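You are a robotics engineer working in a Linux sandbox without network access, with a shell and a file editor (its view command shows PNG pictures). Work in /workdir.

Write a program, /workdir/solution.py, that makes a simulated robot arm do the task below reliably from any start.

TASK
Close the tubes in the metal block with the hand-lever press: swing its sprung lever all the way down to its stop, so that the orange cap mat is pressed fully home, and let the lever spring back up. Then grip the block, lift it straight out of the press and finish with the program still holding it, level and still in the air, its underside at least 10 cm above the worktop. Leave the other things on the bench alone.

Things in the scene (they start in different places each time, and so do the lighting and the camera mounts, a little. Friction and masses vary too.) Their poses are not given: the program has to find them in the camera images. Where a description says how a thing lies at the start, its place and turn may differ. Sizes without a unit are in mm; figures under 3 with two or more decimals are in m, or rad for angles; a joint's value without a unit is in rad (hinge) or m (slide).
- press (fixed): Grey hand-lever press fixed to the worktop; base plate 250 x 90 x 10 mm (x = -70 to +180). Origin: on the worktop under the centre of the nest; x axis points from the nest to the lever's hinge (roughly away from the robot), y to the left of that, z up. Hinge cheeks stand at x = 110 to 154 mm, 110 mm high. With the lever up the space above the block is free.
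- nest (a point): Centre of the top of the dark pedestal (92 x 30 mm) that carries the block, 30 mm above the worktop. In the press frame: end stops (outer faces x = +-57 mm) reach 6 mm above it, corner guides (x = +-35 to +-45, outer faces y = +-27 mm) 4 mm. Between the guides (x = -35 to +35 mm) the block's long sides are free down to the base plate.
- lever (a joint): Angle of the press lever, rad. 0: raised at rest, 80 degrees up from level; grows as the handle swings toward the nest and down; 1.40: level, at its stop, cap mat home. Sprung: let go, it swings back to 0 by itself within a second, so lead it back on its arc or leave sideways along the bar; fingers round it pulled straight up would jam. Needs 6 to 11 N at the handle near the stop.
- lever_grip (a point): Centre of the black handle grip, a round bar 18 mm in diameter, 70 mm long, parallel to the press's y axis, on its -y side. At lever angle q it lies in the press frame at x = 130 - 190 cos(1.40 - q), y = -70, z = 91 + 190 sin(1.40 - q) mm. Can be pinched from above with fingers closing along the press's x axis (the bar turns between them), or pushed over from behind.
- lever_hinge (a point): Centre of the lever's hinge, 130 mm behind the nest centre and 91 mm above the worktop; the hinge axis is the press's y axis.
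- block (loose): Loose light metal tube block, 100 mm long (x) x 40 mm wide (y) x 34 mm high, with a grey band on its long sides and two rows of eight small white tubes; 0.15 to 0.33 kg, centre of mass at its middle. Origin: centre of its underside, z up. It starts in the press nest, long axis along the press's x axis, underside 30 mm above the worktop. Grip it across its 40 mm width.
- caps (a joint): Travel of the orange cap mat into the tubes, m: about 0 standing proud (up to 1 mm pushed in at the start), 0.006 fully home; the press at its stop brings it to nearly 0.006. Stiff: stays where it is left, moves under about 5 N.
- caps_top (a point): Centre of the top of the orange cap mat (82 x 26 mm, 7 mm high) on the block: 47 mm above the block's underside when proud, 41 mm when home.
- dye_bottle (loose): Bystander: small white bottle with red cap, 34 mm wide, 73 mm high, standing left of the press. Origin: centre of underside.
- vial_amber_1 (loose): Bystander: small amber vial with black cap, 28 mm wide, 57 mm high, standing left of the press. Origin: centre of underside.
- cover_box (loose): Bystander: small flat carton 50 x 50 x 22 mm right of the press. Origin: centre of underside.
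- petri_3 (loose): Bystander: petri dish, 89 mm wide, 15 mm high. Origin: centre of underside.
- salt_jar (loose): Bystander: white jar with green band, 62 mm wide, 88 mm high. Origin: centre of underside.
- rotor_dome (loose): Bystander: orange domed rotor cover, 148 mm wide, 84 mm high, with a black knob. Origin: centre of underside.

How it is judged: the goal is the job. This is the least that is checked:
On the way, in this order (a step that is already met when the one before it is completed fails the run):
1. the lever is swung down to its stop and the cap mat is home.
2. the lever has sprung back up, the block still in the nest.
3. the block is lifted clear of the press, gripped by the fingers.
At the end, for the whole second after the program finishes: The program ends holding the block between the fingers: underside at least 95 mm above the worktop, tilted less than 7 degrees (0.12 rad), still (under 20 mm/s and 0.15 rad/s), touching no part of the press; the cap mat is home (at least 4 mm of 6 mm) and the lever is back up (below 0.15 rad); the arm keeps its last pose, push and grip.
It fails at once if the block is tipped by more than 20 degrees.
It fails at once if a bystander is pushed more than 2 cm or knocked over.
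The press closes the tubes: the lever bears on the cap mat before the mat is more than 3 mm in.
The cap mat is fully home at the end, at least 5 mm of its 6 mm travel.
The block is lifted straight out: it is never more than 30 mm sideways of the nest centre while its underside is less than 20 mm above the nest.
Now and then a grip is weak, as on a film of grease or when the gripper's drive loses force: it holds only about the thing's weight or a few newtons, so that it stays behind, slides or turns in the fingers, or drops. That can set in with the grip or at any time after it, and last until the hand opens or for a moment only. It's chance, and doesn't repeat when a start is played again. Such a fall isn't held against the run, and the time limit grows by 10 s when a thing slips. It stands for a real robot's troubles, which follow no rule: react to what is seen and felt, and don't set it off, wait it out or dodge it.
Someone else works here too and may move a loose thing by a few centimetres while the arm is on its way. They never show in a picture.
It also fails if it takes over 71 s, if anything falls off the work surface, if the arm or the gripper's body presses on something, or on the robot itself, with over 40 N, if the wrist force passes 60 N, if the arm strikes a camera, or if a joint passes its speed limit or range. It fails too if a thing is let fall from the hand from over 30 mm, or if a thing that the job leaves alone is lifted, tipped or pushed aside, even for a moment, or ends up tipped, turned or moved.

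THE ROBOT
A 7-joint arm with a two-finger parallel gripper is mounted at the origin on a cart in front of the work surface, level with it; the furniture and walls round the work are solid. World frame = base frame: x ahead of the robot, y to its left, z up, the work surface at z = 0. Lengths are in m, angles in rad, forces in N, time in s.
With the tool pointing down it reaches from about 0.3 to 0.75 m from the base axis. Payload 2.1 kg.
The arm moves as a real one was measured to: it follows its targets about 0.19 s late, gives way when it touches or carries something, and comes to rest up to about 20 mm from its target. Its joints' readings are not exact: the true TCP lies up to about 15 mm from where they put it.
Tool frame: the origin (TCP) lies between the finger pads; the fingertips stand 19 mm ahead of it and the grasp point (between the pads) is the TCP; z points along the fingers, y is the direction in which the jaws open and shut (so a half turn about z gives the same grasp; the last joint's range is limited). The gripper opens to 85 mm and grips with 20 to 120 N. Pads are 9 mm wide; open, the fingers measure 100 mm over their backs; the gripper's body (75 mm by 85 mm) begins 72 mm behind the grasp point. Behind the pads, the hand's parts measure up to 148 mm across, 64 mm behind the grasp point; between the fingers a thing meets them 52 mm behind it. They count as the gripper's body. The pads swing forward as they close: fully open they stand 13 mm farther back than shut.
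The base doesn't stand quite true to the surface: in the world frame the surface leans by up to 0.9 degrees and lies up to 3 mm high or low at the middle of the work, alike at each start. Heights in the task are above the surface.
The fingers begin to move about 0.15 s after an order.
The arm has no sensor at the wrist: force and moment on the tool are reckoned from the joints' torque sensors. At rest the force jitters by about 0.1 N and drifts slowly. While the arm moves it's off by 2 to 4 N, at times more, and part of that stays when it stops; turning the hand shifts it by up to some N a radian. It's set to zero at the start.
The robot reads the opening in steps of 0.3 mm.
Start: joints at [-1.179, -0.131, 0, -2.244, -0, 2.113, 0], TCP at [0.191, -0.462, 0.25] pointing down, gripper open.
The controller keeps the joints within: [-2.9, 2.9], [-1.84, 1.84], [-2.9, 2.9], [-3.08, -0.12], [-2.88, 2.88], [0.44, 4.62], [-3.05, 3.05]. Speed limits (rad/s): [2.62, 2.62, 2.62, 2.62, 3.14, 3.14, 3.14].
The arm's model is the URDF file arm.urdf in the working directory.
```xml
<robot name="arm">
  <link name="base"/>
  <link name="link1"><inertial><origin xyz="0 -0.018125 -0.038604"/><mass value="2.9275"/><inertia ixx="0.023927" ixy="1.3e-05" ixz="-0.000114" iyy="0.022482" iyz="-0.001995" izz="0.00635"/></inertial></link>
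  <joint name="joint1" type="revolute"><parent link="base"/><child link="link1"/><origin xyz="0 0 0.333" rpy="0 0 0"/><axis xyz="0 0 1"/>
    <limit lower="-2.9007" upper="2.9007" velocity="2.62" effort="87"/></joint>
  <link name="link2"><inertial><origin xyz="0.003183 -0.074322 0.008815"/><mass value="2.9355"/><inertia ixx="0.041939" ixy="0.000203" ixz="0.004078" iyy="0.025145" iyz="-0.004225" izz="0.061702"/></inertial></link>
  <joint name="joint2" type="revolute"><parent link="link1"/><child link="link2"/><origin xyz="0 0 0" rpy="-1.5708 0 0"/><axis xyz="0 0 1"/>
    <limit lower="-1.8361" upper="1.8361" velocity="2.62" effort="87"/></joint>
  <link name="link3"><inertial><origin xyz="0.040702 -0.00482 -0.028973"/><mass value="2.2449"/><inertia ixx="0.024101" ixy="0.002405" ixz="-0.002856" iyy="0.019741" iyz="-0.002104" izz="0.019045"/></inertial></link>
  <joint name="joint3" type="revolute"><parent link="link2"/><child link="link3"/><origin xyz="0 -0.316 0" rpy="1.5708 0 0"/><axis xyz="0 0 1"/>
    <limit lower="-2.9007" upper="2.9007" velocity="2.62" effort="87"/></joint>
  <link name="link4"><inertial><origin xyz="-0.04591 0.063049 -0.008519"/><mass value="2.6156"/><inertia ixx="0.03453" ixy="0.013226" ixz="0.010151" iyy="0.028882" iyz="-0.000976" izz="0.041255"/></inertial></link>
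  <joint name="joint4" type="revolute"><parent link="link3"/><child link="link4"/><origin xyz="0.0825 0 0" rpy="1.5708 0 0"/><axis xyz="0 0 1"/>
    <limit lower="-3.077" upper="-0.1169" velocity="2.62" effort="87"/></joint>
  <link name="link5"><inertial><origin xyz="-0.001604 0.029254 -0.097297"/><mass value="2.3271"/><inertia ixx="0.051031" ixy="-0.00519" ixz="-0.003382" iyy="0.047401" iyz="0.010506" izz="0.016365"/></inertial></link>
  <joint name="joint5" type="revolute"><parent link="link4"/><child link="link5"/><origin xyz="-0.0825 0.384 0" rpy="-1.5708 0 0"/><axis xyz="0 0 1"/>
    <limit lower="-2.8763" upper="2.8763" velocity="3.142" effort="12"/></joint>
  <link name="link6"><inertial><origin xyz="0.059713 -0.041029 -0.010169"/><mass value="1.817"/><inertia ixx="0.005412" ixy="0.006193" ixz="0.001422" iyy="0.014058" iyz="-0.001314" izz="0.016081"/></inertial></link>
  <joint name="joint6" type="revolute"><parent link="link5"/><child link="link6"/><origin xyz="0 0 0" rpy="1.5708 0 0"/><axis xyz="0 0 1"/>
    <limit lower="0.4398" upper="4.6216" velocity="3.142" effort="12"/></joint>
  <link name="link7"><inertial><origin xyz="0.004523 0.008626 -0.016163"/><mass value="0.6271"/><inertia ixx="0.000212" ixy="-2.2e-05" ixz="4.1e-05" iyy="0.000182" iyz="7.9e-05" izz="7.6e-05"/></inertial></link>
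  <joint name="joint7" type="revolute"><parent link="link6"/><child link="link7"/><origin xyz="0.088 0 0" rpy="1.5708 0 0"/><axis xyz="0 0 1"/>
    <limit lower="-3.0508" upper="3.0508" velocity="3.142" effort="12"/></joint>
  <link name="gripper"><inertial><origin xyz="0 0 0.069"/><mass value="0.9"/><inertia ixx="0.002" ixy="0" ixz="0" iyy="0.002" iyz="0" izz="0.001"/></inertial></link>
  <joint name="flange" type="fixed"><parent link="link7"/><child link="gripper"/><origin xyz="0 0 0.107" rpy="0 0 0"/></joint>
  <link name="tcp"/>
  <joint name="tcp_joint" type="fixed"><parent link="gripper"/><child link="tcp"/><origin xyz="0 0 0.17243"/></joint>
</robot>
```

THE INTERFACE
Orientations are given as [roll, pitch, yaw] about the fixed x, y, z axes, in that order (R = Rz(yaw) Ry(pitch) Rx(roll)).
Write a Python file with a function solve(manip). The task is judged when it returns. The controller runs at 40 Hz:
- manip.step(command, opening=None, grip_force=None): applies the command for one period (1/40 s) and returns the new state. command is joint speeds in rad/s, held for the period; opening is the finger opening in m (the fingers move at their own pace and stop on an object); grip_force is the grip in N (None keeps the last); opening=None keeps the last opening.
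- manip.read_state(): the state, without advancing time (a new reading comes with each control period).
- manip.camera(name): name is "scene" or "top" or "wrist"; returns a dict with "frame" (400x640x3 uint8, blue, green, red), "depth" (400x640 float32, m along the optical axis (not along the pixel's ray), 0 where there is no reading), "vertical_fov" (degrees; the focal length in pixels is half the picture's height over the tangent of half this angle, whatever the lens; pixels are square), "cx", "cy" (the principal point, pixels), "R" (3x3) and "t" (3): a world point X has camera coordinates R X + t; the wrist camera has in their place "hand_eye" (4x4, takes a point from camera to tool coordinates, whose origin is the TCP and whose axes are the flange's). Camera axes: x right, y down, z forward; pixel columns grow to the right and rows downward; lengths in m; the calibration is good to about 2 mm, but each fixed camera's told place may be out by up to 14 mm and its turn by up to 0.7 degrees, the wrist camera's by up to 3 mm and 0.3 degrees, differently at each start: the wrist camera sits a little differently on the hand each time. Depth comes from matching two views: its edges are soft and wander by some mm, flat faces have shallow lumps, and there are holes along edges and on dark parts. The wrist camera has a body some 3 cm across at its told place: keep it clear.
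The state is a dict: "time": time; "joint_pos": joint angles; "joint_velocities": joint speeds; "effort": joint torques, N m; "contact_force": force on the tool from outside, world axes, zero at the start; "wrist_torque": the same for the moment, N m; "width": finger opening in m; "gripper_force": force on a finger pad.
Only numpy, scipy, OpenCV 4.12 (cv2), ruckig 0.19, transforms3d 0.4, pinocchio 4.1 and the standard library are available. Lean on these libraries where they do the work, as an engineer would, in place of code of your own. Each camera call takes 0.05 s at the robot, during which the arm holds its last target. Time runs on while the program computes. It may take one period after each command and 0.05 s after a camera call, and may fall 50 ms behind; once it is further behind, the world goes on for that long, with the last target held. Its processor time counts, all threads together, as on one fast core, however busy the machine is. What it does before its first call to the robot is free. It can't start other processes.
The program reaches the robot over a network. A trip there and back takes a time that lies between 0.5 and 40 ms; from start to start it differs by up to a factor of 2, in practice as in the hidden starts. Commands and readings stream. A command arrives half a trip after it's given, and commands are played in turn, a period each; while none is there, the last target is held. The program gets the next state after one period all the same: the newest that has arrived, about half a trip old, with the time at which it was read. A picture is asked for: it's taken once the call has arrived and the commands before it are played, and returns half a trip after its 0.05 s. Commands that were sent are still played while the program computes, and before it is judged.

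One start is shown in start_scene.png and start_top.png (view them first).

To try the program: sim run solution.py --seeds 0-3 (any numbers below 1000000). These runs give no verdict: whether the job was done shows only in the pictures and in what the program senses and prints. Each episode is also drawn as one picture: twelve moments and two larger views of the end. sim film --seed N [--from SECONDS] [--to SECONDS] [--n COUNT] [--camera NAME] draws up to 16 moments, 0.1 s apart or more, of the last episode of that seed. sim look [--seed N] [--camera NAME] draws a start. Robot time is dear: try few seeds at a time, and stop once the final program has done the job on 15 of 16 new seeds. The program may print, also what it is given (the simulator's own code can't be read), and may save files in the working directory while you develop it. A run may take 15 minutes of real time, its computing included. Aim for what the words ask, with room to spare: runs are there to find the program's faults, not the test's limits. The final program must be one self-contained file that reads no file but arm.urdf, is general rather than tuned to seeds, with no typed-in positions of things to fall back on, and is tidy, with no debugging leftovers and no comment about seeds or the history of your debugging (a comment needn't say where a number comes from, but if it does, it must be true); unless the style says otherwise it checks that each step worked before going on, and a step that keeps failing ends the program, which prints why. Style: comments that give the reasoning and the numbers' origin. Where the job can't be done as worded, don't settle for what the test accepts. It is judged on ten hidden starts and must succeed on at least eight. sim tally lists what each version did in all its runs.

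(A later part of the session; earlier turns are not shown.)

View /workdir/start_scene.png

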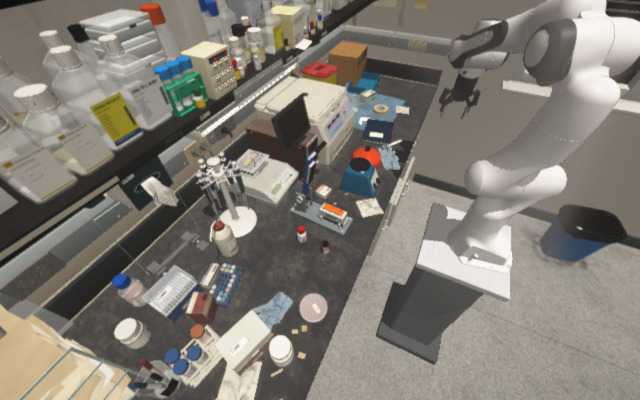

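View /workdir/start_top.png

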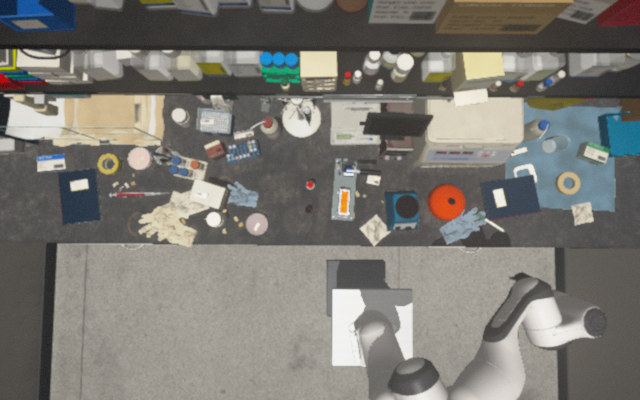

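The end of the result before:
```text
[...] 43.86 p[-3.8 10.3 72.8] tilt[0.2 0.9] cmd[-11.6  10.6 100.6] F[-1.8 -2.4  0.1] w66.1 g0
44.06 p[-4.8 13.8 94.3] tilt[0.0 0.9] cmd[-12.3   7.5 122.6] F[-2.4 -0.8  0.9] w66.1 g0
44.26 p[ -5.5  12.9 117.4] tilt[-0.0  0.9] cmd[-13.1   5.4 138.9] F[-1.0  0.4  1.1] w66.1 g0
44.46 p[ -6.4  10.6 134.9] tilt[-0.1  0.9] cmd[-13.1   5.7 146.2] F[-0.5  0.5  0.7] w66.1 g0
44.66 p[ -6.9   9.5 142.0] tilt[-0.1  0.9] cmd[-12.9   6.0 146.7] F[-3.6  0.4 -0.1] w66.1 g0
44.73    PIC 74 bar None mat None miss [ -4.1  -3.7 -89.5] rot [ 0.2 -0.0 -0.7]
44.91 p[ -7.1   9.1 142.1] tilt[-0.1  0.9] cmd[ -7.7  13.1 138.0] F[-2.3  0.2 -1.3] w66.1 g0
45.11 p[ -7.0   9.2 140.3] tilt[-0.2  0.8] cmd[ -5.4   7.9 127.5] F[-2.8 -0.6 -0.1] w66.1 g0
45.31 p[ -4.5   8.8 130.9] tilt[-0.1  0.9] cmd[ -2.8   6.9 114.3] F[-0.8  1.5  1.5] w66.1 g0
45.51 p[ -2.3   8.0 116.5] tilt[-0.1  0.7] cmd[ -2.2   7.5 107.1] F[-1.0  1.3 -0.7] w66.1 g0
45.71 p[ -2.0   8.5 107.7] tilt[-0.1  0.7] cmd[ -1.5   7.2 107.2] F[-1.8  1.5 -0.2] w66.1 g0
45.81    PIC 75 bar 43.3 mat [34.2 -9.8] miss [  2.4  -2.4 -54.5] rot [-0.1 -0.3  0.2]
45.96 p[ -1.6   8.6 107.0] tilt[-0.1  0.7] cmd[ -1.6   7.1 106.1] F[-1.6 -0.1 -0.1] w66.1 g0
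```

```bash
cd /workdir; sed -n 1,65p solution.py; sed -n '/^def close_tubes/,$p' solution.py; awk 'length>100' solution.py
```

```bash
cd /workdir; sim run solution.py --seeds 100-105
```

```text
"""Close the tubes with the hand-lever press, then lift the block out and hold it.

1. The top camera finds the orange cap mat, which places the press roughly.
2. From above the handle the wrist camera measures the press. The fingers pinch the
   handle, swing it to its stop, lead it back and let go. The mat's height is checked.
3. The wrist camera guides the fingers onto the block and watches it during the lift.

The joint readings misplace the hand by up to 15 mm, differently from pose to pose, so each
thing is measured from just above where it is gripped: there the error cancels. A thing
that slips is taken back to where it rests, let go and gripped afresh.

Units: m, rad, N, s. "Given" marks numbers from the task description, "measured" those
from trial runs; the rest are choices, with their reasons.
"""
from collections import deque, namedtuple

import cv2
import numpy as np
import pinocchio as pin

# Robot (given).
DT = 1 / 40
LAG = 0.19                  # the arm follows its targets this late
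FINGERTIP = 0.019           # the pads reach this far ahead of the TCP

# Press and block (given). The press frame's origin is on the worktop under the nest.
HINGE_X, HINGE_Z = 0.130, 0.091
LEVER_LENGTH, LEVER_STOP = 0.190, 1.40
BAR_Y, BAR_RADIUS = -0.070, 0.009
PLATE_TOP, NEST_TOP = 0.010, 0.030
BLOCK_WIDTH = 0.040
MAT_LENGTH, MAT_WIDTH = 0.082, 0.026
# The mat's top is 41 mm above the block's underside when home (given). That is the top of
# its studs: the median of what the camera sees lies 2.3 mm lower (measured).
MAT_HOME = 0.041 - 0.0023

# Tracking. The arm acts like springs at the joints and at the flange, against dry friction.
# With these numbers that model matches logged free moves to 2 mrad.
JOINT_SPRINGS = np.diag([40.0, 30, 50, 25, 35, 25, 10])         # N m/rad
FLANGE_SPRINGS = np.diag([440.0] * 3 + [21.0] * 3)              # N/m and N m/rad
FRICTION = np.array([0.8, 1.1, 0.6, 0.9, 0.7, 0.8, 0.5])        # N m
KP, KI = 0.6, 2.0           # well under the 1.1 and 6 at which the arm rings (measured)
MAX_TRIM = 0.05             # ample for the block's weight; bounds the push on an obstacle
MAX_JOINT_SPEED = 1.9       # under three quarters of the lowest limit
BUMP_FORCE = 15.0           # well over the 2 to 4 N error in motion, well under the 40 N limit

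# Lever.
LOOK_HEIGHT = 0.070         # TCP over the bar: the tips clear it by 40 mm
BAR_OPENING = 0.060         # 21 mm to spare on either side of the bar
BAR_GRIP = 30.0             # carries the push if friction is over 0.4, yet lets the bar turn
BAR_LOOSE = 0.035           # opening at which the bar rides freely between the finger links
BAR_SEAT = 0.006            # the bar starts this far ahead of the TCP, as it rolls inwards
STOP_FORCE = 18.0           # 11 N needed at most + 4 N reading error + the bar's friction
JAM_FORCE = 35.0            # more than a sound swing takes, well under the wrist's 60 N limit

# Block.
BLOCK_OPENING = 0.066       # 13 mm to spare a side, and the fingers stay over the base plate
BLOCK_GRIP = 70.0           # the narrow pads need a firm grip to keep the block from turning
GRIP_HEIGHT = 0.019         # just over the centre of mass; the pads then cover the whole side
END_HEIGHT = 0.120          # of the underside: the 100 mm asked for and a margin

ATTEMPTS = 3                # per step; a clean run takes some 30 of the 71 s, a retry 10 to 14

Mat = namedtuple("Mat", "centre axis")

def close_tubes(arm, press):
    """Work the press until the mat is home. Returns the press frame, the hand above it."""
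    arm.opening = BAR_OPENING
    arm.swing_to(hand_on_bar(press, 0.0, LOOK_HEIGHT))
    # The top camera's guess is some 3 cm out: move squarely over the bar and look again.
    press, _ = survey_press(arm.look(), press)
    arm.swing_to(hand_on_bar(press, 0.0, LOOK_HEIGHT))
    press, proud = survey_press(arm.look(), press)
    arm.say(f"press found, mat {proud * 1e3:.1f} mm proud")
    for _ in range(ATTEMPTS):
        trouble = "the fingers got no hold of the handle"
        if arm.approach(hand_on_bar(press, 0.0, BAR_SEAT), 1.2):
            if pinch_bar(arm):
                tare = arm.force
                at_stop = swing_down(arm, press, tare)
                trouble = None if at_stop else "the lever didn't reach its stop"
                lead_back(arm, press, tare)
            else:
                arm.fingers(BAR_OPENING)
        if not arm.approach(hand_on_bar(press, 0.0, LOOK_HEIGHT), 1.0):
            raise Failure("the hand is caught on the handle")
        press, proud = survey_press(arm.look(), press)
        arm.say(f"lever up, mat {proud * 1e3:.1f} mm proud")
        if trouble is None:
            if proud < 0.001:
                return press
            trouble = "the mat is not home"
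        arm.say(trouble)
    raise Failure(f"{trouble} in the last of {ATTEMPTS} tries")


# --------------------------------------------------------------------------------- block

def sight_block(arm, press):
    """The hand's pose to grip the block as it lies, and to hold it level at the end."""
    view = arm.look()
    mat = find_mat(view, press)
    worktop = worktop_under(view, mat)
    # A block that fell back may lie with one end on a stop, so the hand follows its pitch.
    top = frame(mat.centre, mat.axis, np.cross(mat.axis, worktop.rotation[:, 1]))
    underside = local(worktop, mat.centre)[2] - MAT_HOME
    height = max(GRIP_HEIGHT, PLATE_TOP + FINGERTIP + 0.004 - underside)   # tips off the plate
    return (hand_at(top, [0, 0, height - MAT_HOME]),
            hand_at(worktop, [0, 0, END_HEIGHT + height]))


def reach_block(arm, press):
    """Bring the fingers round the block, looking again at each stop. None if that fails."""
    grip, end = sight_block(arm, press)
    clear = 0.055                               # the tips are then 12 mm above the mat
    height = clear
    for _ in range(6):
        goal = raised(grip, height)
        distance = np.linalg.norm(goal.translation - arm.pose.translation)
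        if not arm.approach(goal, 0.4 + distance / 0.06, pad_limit=2.0):   # free pads read 0
            return None
        grip, end = sight_block(arm, press)
        miss = np.abs(local(raised(grip, height), arm.pose.translation))
        if height == 0 and np.all(miss < [0.003, 0.002, 0.004]):
            return end
        # Go down, or stay down, only while the gap beside the block covers the error.
        if miss[:2].max() < 0.005:
            height = 0
        elif height == 0 and miss[:2].max() > 0.008:
            height = clear
            arm.move(raised(arm.pose, clear), 0.8)
    return None


def set_down(arm, start, seat):
    """Lower a slipping block to where it stood, unless it has dropped out already."""
    tare = arm.force

    def way_down(view):
        """What is left of the hand's rise after the block's slide through the fingers."""
        now = mat_in_hand(view)
        if now is None:
            return 0.0
        return (view.hand.translation - start.translation)[2] - (now[0] - seat[0])

    def landed_or_lost():
        return (arm.force - tare)[2] > 10.0 or arm.width < BLOCK_WIDTH - 0.007
    view = arm.look()
    if way_down(view) < 0.002:
        return
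    slide = (view.hand.translation - start.translation)[2] - way_down(view)
    down = Watch(arm, landed_or_lost, lambda view: way_down(view) < 0.002)
    if not arm.move(raised(start, slide), 1.0, down):
        arm.hold(0.4, down, soft=False)


def lift_block(arm, end):
    """Lift the gripped block straight up. If it slips, set it down and return False."""
    start, seat = arm.pose, mat_in_hand(arm.look())
    # Held more than 4 degrees askew, it wouldn't end up level.
    if seat is None or abs(seat[1]) > 0.07 or not arm.holds(BLOCK_WIDTH):
        return False

    def slipped(view):                          # by 2.5 mm or 2.3 degrees
        now = mat_in_hand(view)
        return now is None or bool(np.any(np.abs(now - seat) > [0.0025, 0.04]))
    slipping = Watch(arm, lambda: not arm.holds(BLOCK_WIDTH), slipped)
    # Slowly until clear of the 6 mm stops, then on up, levelling the block on the way. The
    # trim is frozen for the last check, so that the arm is at rest when the program ends.
    if (arm.move(raised(start, 0.015), 0.6, slipping)
            or arm.move(end, 1.4, slipping)
            or arm.hold(0.4, slipping, soft=False)
            or arm.hold(0.2, slipping)
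            or slipped(arm.look()) or not arm.holds(BLOCK_WIDTH)):
        arm.say("the block slips")
        set_down(arm, start, seat)
        return False
    return True


def take_block(arm, press):
    """Grip the block and end up holding it level above the press."""
    # Cross over at the present height, above the lever, then go down in front of it to where
    # the camera sees the whole mat and the tips are still 60 mm above it.
    height = local(press, arm.pose.translation)[2]
    lookout = hand_at(press, [-0.01, 0, 0.15])
    arm.opening = BLOCK_OPENING
    arm.move(hand_at(press, [-0.02, 0, height]), 2.0)
    for _ in range(ATTEMPTS):
        if not arm.approach(lookout, 1.4):
            raise Failure("the way to the block is obstructed")
        end = reach_block(arm, press)
        if end is None:
            trouble = "the fingers couldn't be placed round the block"
        else:
            arm.fingers(0.0, BLOCK_GRIP)
            if lift_block(arm, end):
                underside = END_HEIGHT + (arm.pose.translation - end.translation)[2]
                if underside < 0.105:
                    raise Failure("the arm didn't lift the block high enough")
                arm.say(f"holding the block {underside * 1e3:.0f} mm above the worktop")
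                return
            trouble = "the grip on the block didn't hold"
            arm.fingers(BLOCK_OPENING)
            lookout = end                       # straight up, so the fingers don't brush it
        arm.say(trouble)
    raise Failure(f"{trouble} in the last of {ATTEMPTS} tries")


def solve(manip):
    cv2.setNumThreads(1)                        # the time of all threads is counted
    arm = Arm(manip)
    try:
        picture = manip.camera("top")
        to_world = pin.SE3(np.array(picture["R"]), np.array(picture["t"])).inverse()
        mat = find_mat(View(picture, to_world.homogeneous))
        press = close_tubes(arm, frame([*mat.centre[:2], 0.0], mat.axis))
        take_block(arm, press)
    except Failure as failure:
        arm.say(f"giving up: {failure}")
```

```text
seed 100: ran (30.54 s)
  peaks (forces smoothed over 0.04 s; joint_speed as a share of its limit): {'wrist_N': 25.21, 'joint_speed': 0.41}
  printed:
      4.2 s  press found, mat 5.2 mm proud
     12.1 s  handle +1.3 mm from level under 21.2 N
     17.7 s  lever up, mat -0.2 mm proud
     29.2 s  holding the block 120 mm above the worktop
seed 101: ran (31.4 s)
  peaks (forces smoothed over 0.04 s; joint_speed as a share of its limit): {'wrist_N': 26.25, 'joint_speed': 0.41}
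  printed:
      4.8 s  press found, mat 4.4 mm proud
     12.5 s  handle -1.5 mm from level under 20.6 N
     18.1 s  lever up, mat -0.6 mm proud
     30.0 s  holding the block 120 mm above the worktop
seed 102: ran (31.45 s)
  peaks (forces smoothed over 0.04 s; joint_speed as a share of its limit): {'wrist_N': 29.67, 'joint_speed': 0.45}
  printed:
      5.0 s  press found, mat 5.5 mm proud
     13.2 s  handle +1.4 mm from level under 22.9 N
     18.8 s  lever up, mat -0.0 mm proud
     30.1 s  holding the block 120 mm above the worktop
seed 103: ran (32.08 s)
  peaks (forces smoothed over 0.04 s; joint_speed as a share of its limit): {'wrist_N': 26.17, 'joint_speed': 0.41}
  printed:
      5.4 s  press found, mat 5.6 mm proud
     13.5 s  handle +4.0 mm from level under 22.6 N
     19.1 s  lever up, mat 0.3 mm proud
     30.7 s  holding the block 120 mm above the worktop
seed 104: ran (32.15 s)
  peaks (forces smoothed over 0.04 s; joint_speed as a share of its limit): {'wrist_N': 24.69, 'joint_speed': 0.41}
  printed:
      5.6 s  press found, mat 4.8 mm proud
     13.4 s  handle +1.6 mm from level under 21.6 N
     18.9 s  lever up, mat -0.2 mm proud
     30.8 s  holding the block 120 mm above the worktop
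seed 105: ran (32.13 s)
  peaks (forces smoothed over 0.04 s; joint_speed as a share of its limit): {'wrist_N': 28.58, 'joint_speed': 0.41}
  printed:
      5.7 s  press found, mat 5.1 mm proud
     13.8 s  handle +1.7 mm from level under 22.8 N
     19.4 s  lever up, mat 0.0 mm proud
     30.8 s  holding the block 120 mm above the worktop
seed 100 drawn, picture: /workdir/pics/film_25_100.png
seed 101 drawn, picture: /workdir/pics/film_25_101.png
seed 102 drawn, picture: /workdir/pics/film_25_102.png
seed 103 drawn, picture: /workdir/pics/film_25_103.png
seed 104 drawn, picture: /workdir/pics/film_25_104.png
seed 105 drawn, picture: /workdir/pics/film_25_105.png
6 run
```

```bash
cd /workdir; sim run solution.py --seeds 106-110
```

View /workdir/pics/film_25_102.png

```text
seed 106: ran (31.01 s)
  peaks (forces smoothed over 0.04 s; joint_speed as a share of its limit): {'wrist_N': 25.1, 'joint_speed': 0.42}
  printed:
      4.6 s  press found, mat 5.2 mm proud
     12.4 s  handle -1.1 mm from level under 22.3 N
     17.6 s  lever up, mat -0.2 mm proud
     29.7 s  holding the block 120 mm above the worktop
seed 107: ran (30.81 s)
  peaks (forces smoothed over 0.04 s; joint_speed as a share of its limit): {'wrist_N': 25.15, 'joint_speed': 0.42}
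  printed:
      4.7 s  press found, mat 5.9 mm proud
     12.6 s  handle +2.5 mm from level under 22.4 N
     18.2 s  lever up, mat 0.1 mm proud
     29.5 s  holding the block 120 mm above the worktop
seed 108: ran (31.28 s)
  peaks (forces smoothed over 0.04 s; joint_speed as a share of its limit): {'wrist_N': 23.08, 'joint_speed': 0.41}
  printed:
      4.9 s  press found, mat 4.7 mm proud
     12.9 s  handle +0.6 mm from level under 21.1 N
     18.4 s  lever up, mat 0.0 mm proud
     29.9 s  holding the block 120 mm above the worktop
seed 109: ran (31.07 s)
  peaks (forces smoothed over 0.04 s; joint_speed as a share of its limit): {'wrist_N': 25.89, 'joint_speed': 0.41}
  printed:
      5.1 s  press found, mat 5.2 mm proud
     12.8 s  handle +3.0 mm from level under 22.2 N
     18.4 s  lever up, mat 0.3 mm proud
     29.7 s  holding the block 120 mm above the worktop
seed 110: ran (31.65 s)
  peaks (forces smoothed over 0.04 s; joint_speed as a share of its limit): {'wrist_N': 25.28, 'joint_speed': 0.41}
  printed:
      5.6 s  press found, mat 5.6 mm proud
     13.4 s  handle +3.8 mm from level under 20.9 N
     19.0 s  lever up, mat 0.1 mm proud
     30.3 s  holding the block 120 mm above the worktop
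seed 106 drawn, picture: /workdir/pics/film_30_106.png
seed 107 drawn, picture: /workdir/pics/film_30_107.png
seed 108 drawn, picture: /workdir/pics/film_30_108.png
seed 109 drawn, picture: /workdir/pics/film_30_109.png
seed 110 drawn, picture: /workdir/pics/film_30_110.png
5 run
```

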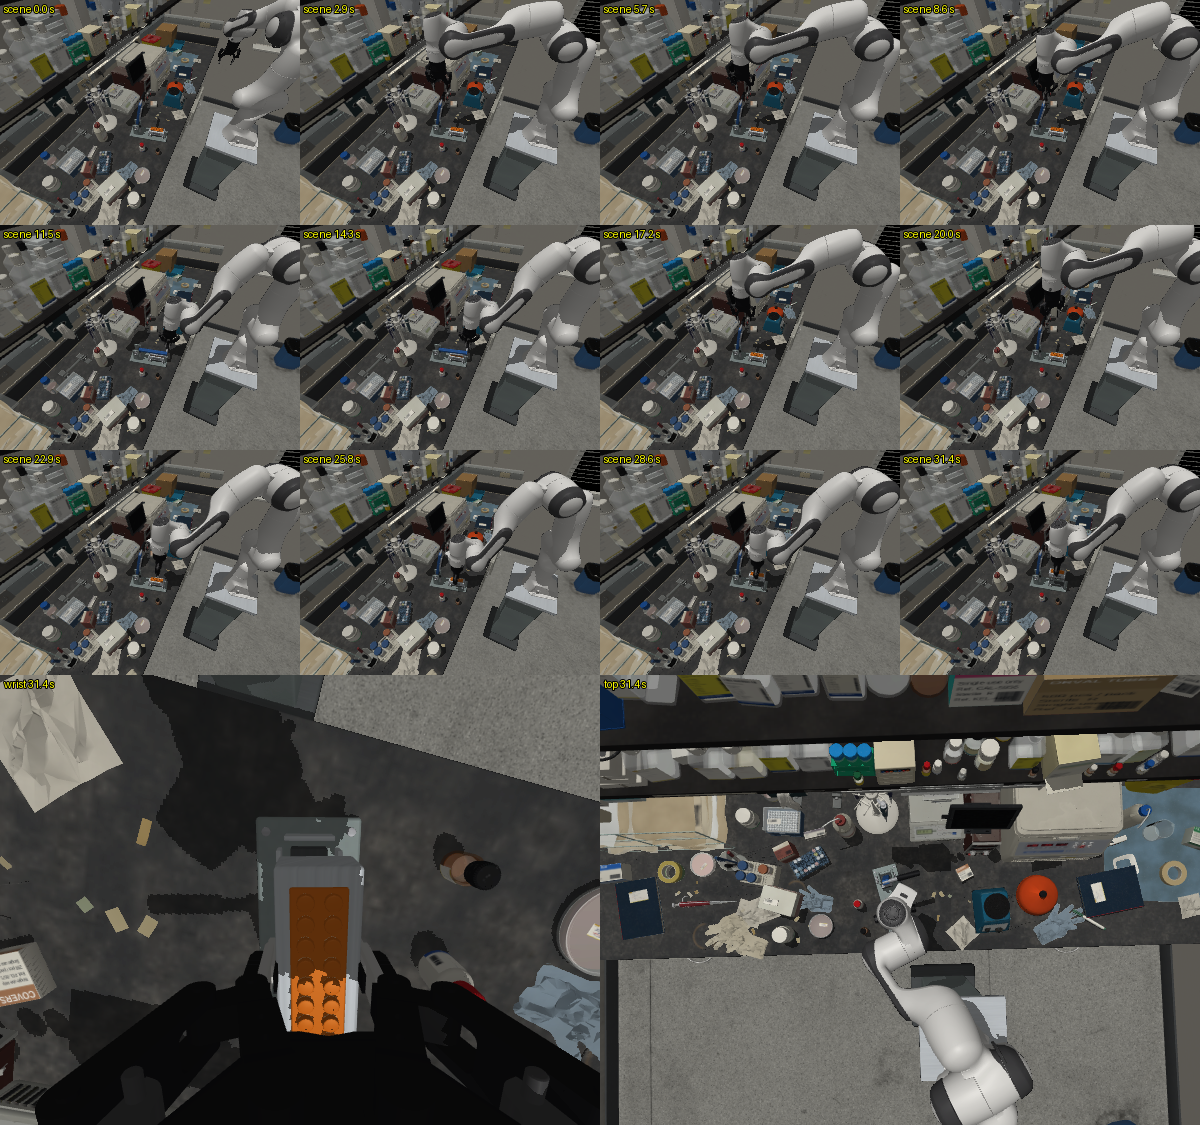

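```bash
cd /workdir; sed -i 's/# the tips are then 12 mm above the mat/# the tips then clear the mat by 14 mm or more/' solution.py; sim run solution.py --seeds 111-115; sim tally; python3 - <<'E'
import cv2,glob,numpy as np
t=[]
for s in range(100,116):
    im=cv2.imread(glob.glob(f'/workdir/pics/film_*_{s}.png')[0])[675:,:600]; im=cv2.resize(im,(400,300)); cv2.putText(im,str(s),(340,20),0,.6,(0,255,255),2); t.append(im)
cv2.imwrite('/workdir/dev/a.png',np.vstack([np.hstack(t[i:i+4]) for i in range(0,16,4)]))
E
rm -rf dev/L __pycache__
```

View /workdir/dev/a.png

```text
seed 111: ran (30.75 s)
  peaks (forces smoothed over 0.04 s; joint_speed as a share of its limit): {'wrist_N': 25.24, 'joint_speed': 0.41}
  printed:
      4.5 s  press found, mat 5.5 mm proud
     12.4 s  handle +2.8 mm from level under 21.5 N
     17.9 s  lever up, mat -0.1 mm proud
     29.4 s  holding the block 120 mm above the worktop
seed 112: ran (33.61 s)
  peaks (forces smoothed over 0.04 s; joint_speed as a share of its limit): {'wrist_N': 25.67, 'joint_speed': 0.41}
  printed:
      5.6 s  press found, mat 5.4 mm proud
     13.9 s  handle +3.7 mm from level under 21.5 N
     19.5 s  lever up, mat 0.2 mm proud
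     32.3 s  holding the block 120 mm above the worktop
seed 113: ran (31.13 s)
  peaks (forces smoothed over 0.04 s; joint_speed as a share of its limit): {'wrist_N': 27.35, 'joint_speed': 0.45}
  printed:
      4.9 s  press found, mat 5.3 mm proud
     12.9 s  handle +2.9 mm from level under 22.2 N
     18.4 s  lever up, mat 0.2 mm proud
     29.8 s  holding the block 120 mm above the worktop
seed 114: ran (41.23 s)
  peaks (forces smoothed over 0.04 s; joint_speed as a share of its limit): {'wrist_N': 23.31, 'joint_speed': 0.41}
  printed:
      5.0 s  press found, mat 5.1 mm proud
     12.6 s  handle +0.8 mm from level under 20.9 N
     18.1 s  lever up, mat -0.0 mm proud
     29.1 s  the block slips
     31.1 s  the grip on the block didn't hold
     39.9 s  holding the block 120 mm above the worktop
seed 115: ran (32.0 s)
  peaks (forces smoothed over 0.04 s; joint_speed as a share of its limit): {'wrist_N': 22.53, 'joint_speed': 0.44}
  printed:
      4.8 s  press found, mat 5.9 mm proud
     12.7 s  handle +2.0 mm from level under 21.3 N
     18.3 s  lever up, mat 0.5 mm proud
     30.6 s  holding the block 120 mm above the worktop
seed 111 drawn, picture: /workdir/pics/film_35_111.png
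seed 112 drawn, picture: /workdir/pics/film_35_112.png
seed 113 drawn, picture: /workdir/pics/film_35_113.png
seed 114 drawn, picture: /workdir/pics/film_35_114.png
seed 115 drawn, picture: /workdir/pics/film_35_115.png
5 run
versions 1-3: 6 runs
version 4, dev/run.py: 1 runs, on seeds 1; peak wrist force 29 N, highest fall 0 mm, largest shift of a thing to be left alone 0 mm
version 5, dev/run.py: 4 runs, on seeds 2-5; peak wrist force 33 N, highest fall 0 mm, largest shift of a thing to be left alone 0 mm
version 6, dev/run.py: 1 runs, on seeds 6; peak wrist force 21 N, highest fall 0 mm, largest shift of a thing to be left alone 0 mm
version 7, dev/run.py: 1 runs, on seeds 7; peak wrist force 14 N, highest fall 0 mm, largest shift of a thing to be left alone 0 mm
version 8, dev/run.py: 1 runs, on seeds 7; peak wrist force 24 N, highest fall 0 mm, largest shift of a thing to be left alone 0 mm
version 9, dev/run.py: 1 runs, on seeds 7; peak wrist force 63 N, highest fall 0 mm, largest shift of a thing to be left alone 0 mm
version 10, dev/run.py: 1 runs, on seeds 8; peak wrist force 62 N, highest fall 0 mm, largest shift of a thing to be left alone 0 mm
version 11, dev/run.py: 1 runs, on seeds 7; peak wrist force 22 N, highest fall 21 mm, largest shift of a thing to be left alone 0 mm
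version 12, dev/run.py: 1 runs, on seeds 8; peak wrist force 23 N, highest fall 58 mm, largest shift of a thing to be left alone 0 mm
version 13, dev/run.py: 1 runs, on seeds 7; peak wrist force 20 N, highest fall 0 mm, largest shift of a thing to be left alone 0 mm
version 14, solution.py: 11 runs, on seeds 100-110; peak wrist force 30 N, highest fall 0 mm, largest shift of a thing to be left alone 0 mm
version 15, solution.py as it stands: 5 runs, on seeds 111-115; peak wrist force 27 N, highest fall 0 mm, largest shift of a thing to be left alone 0 mm
```

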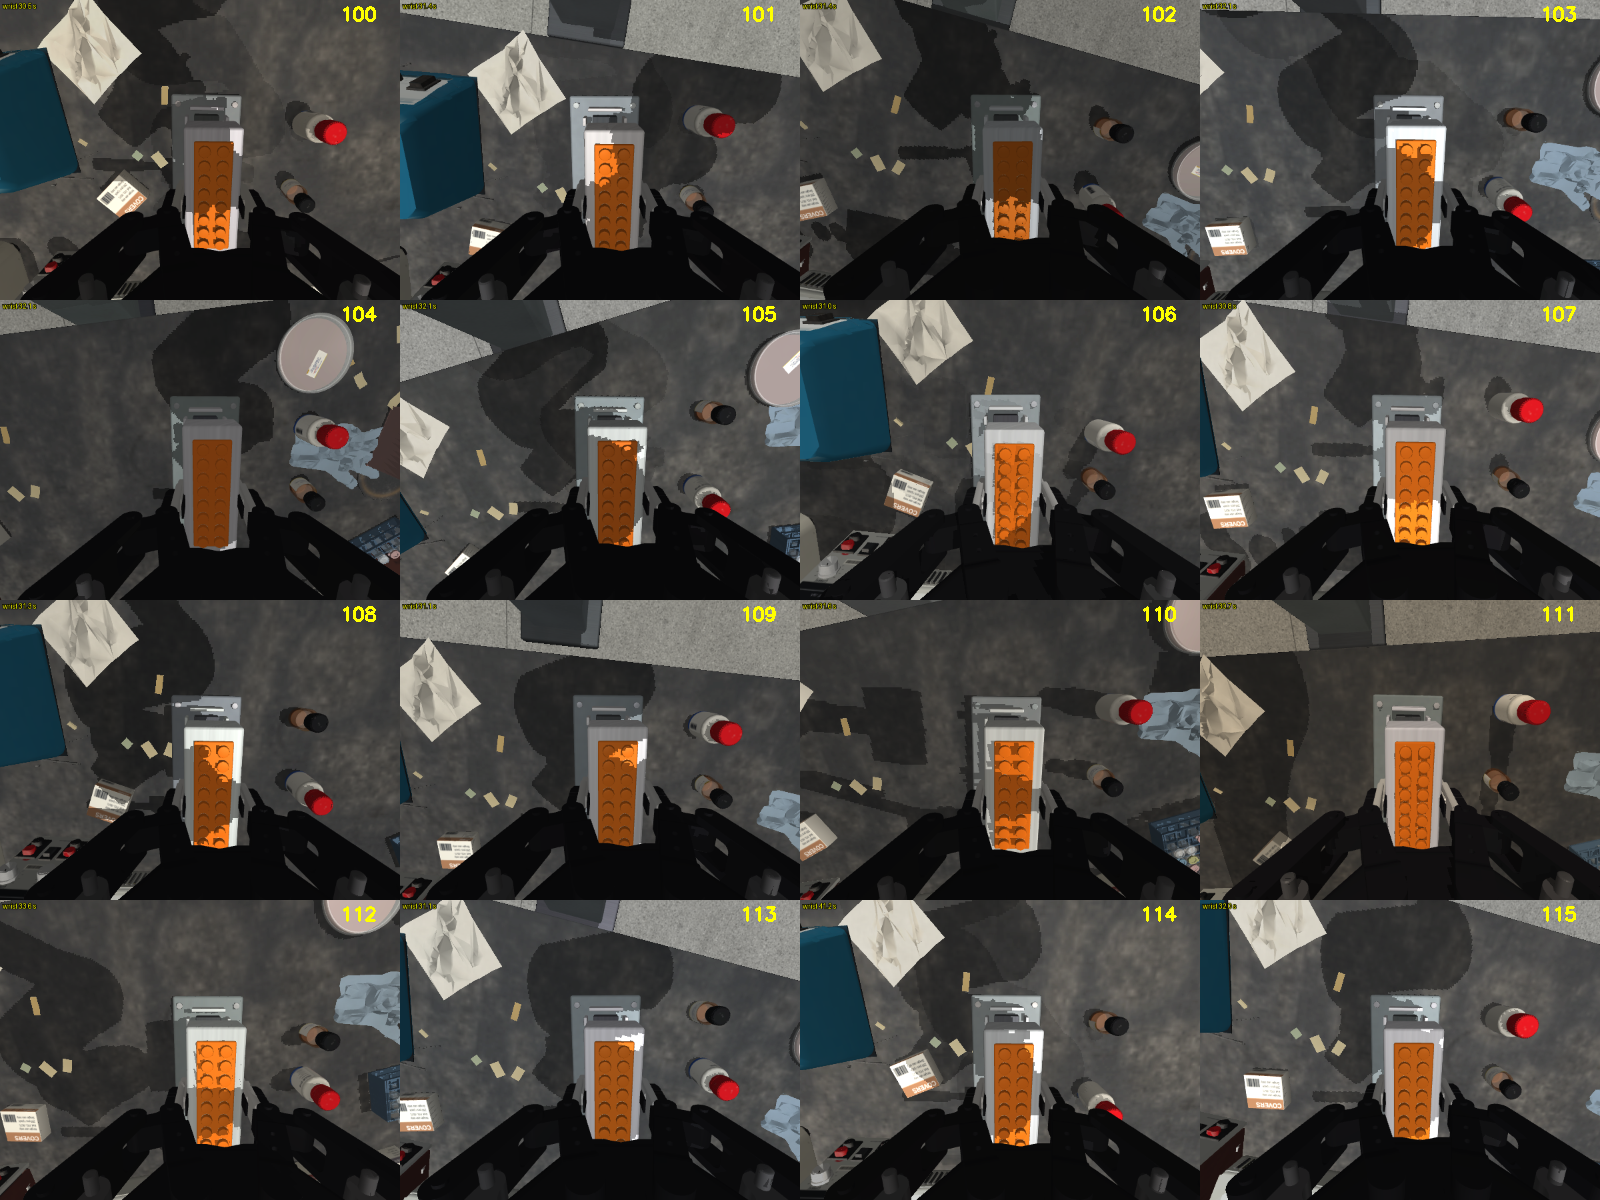

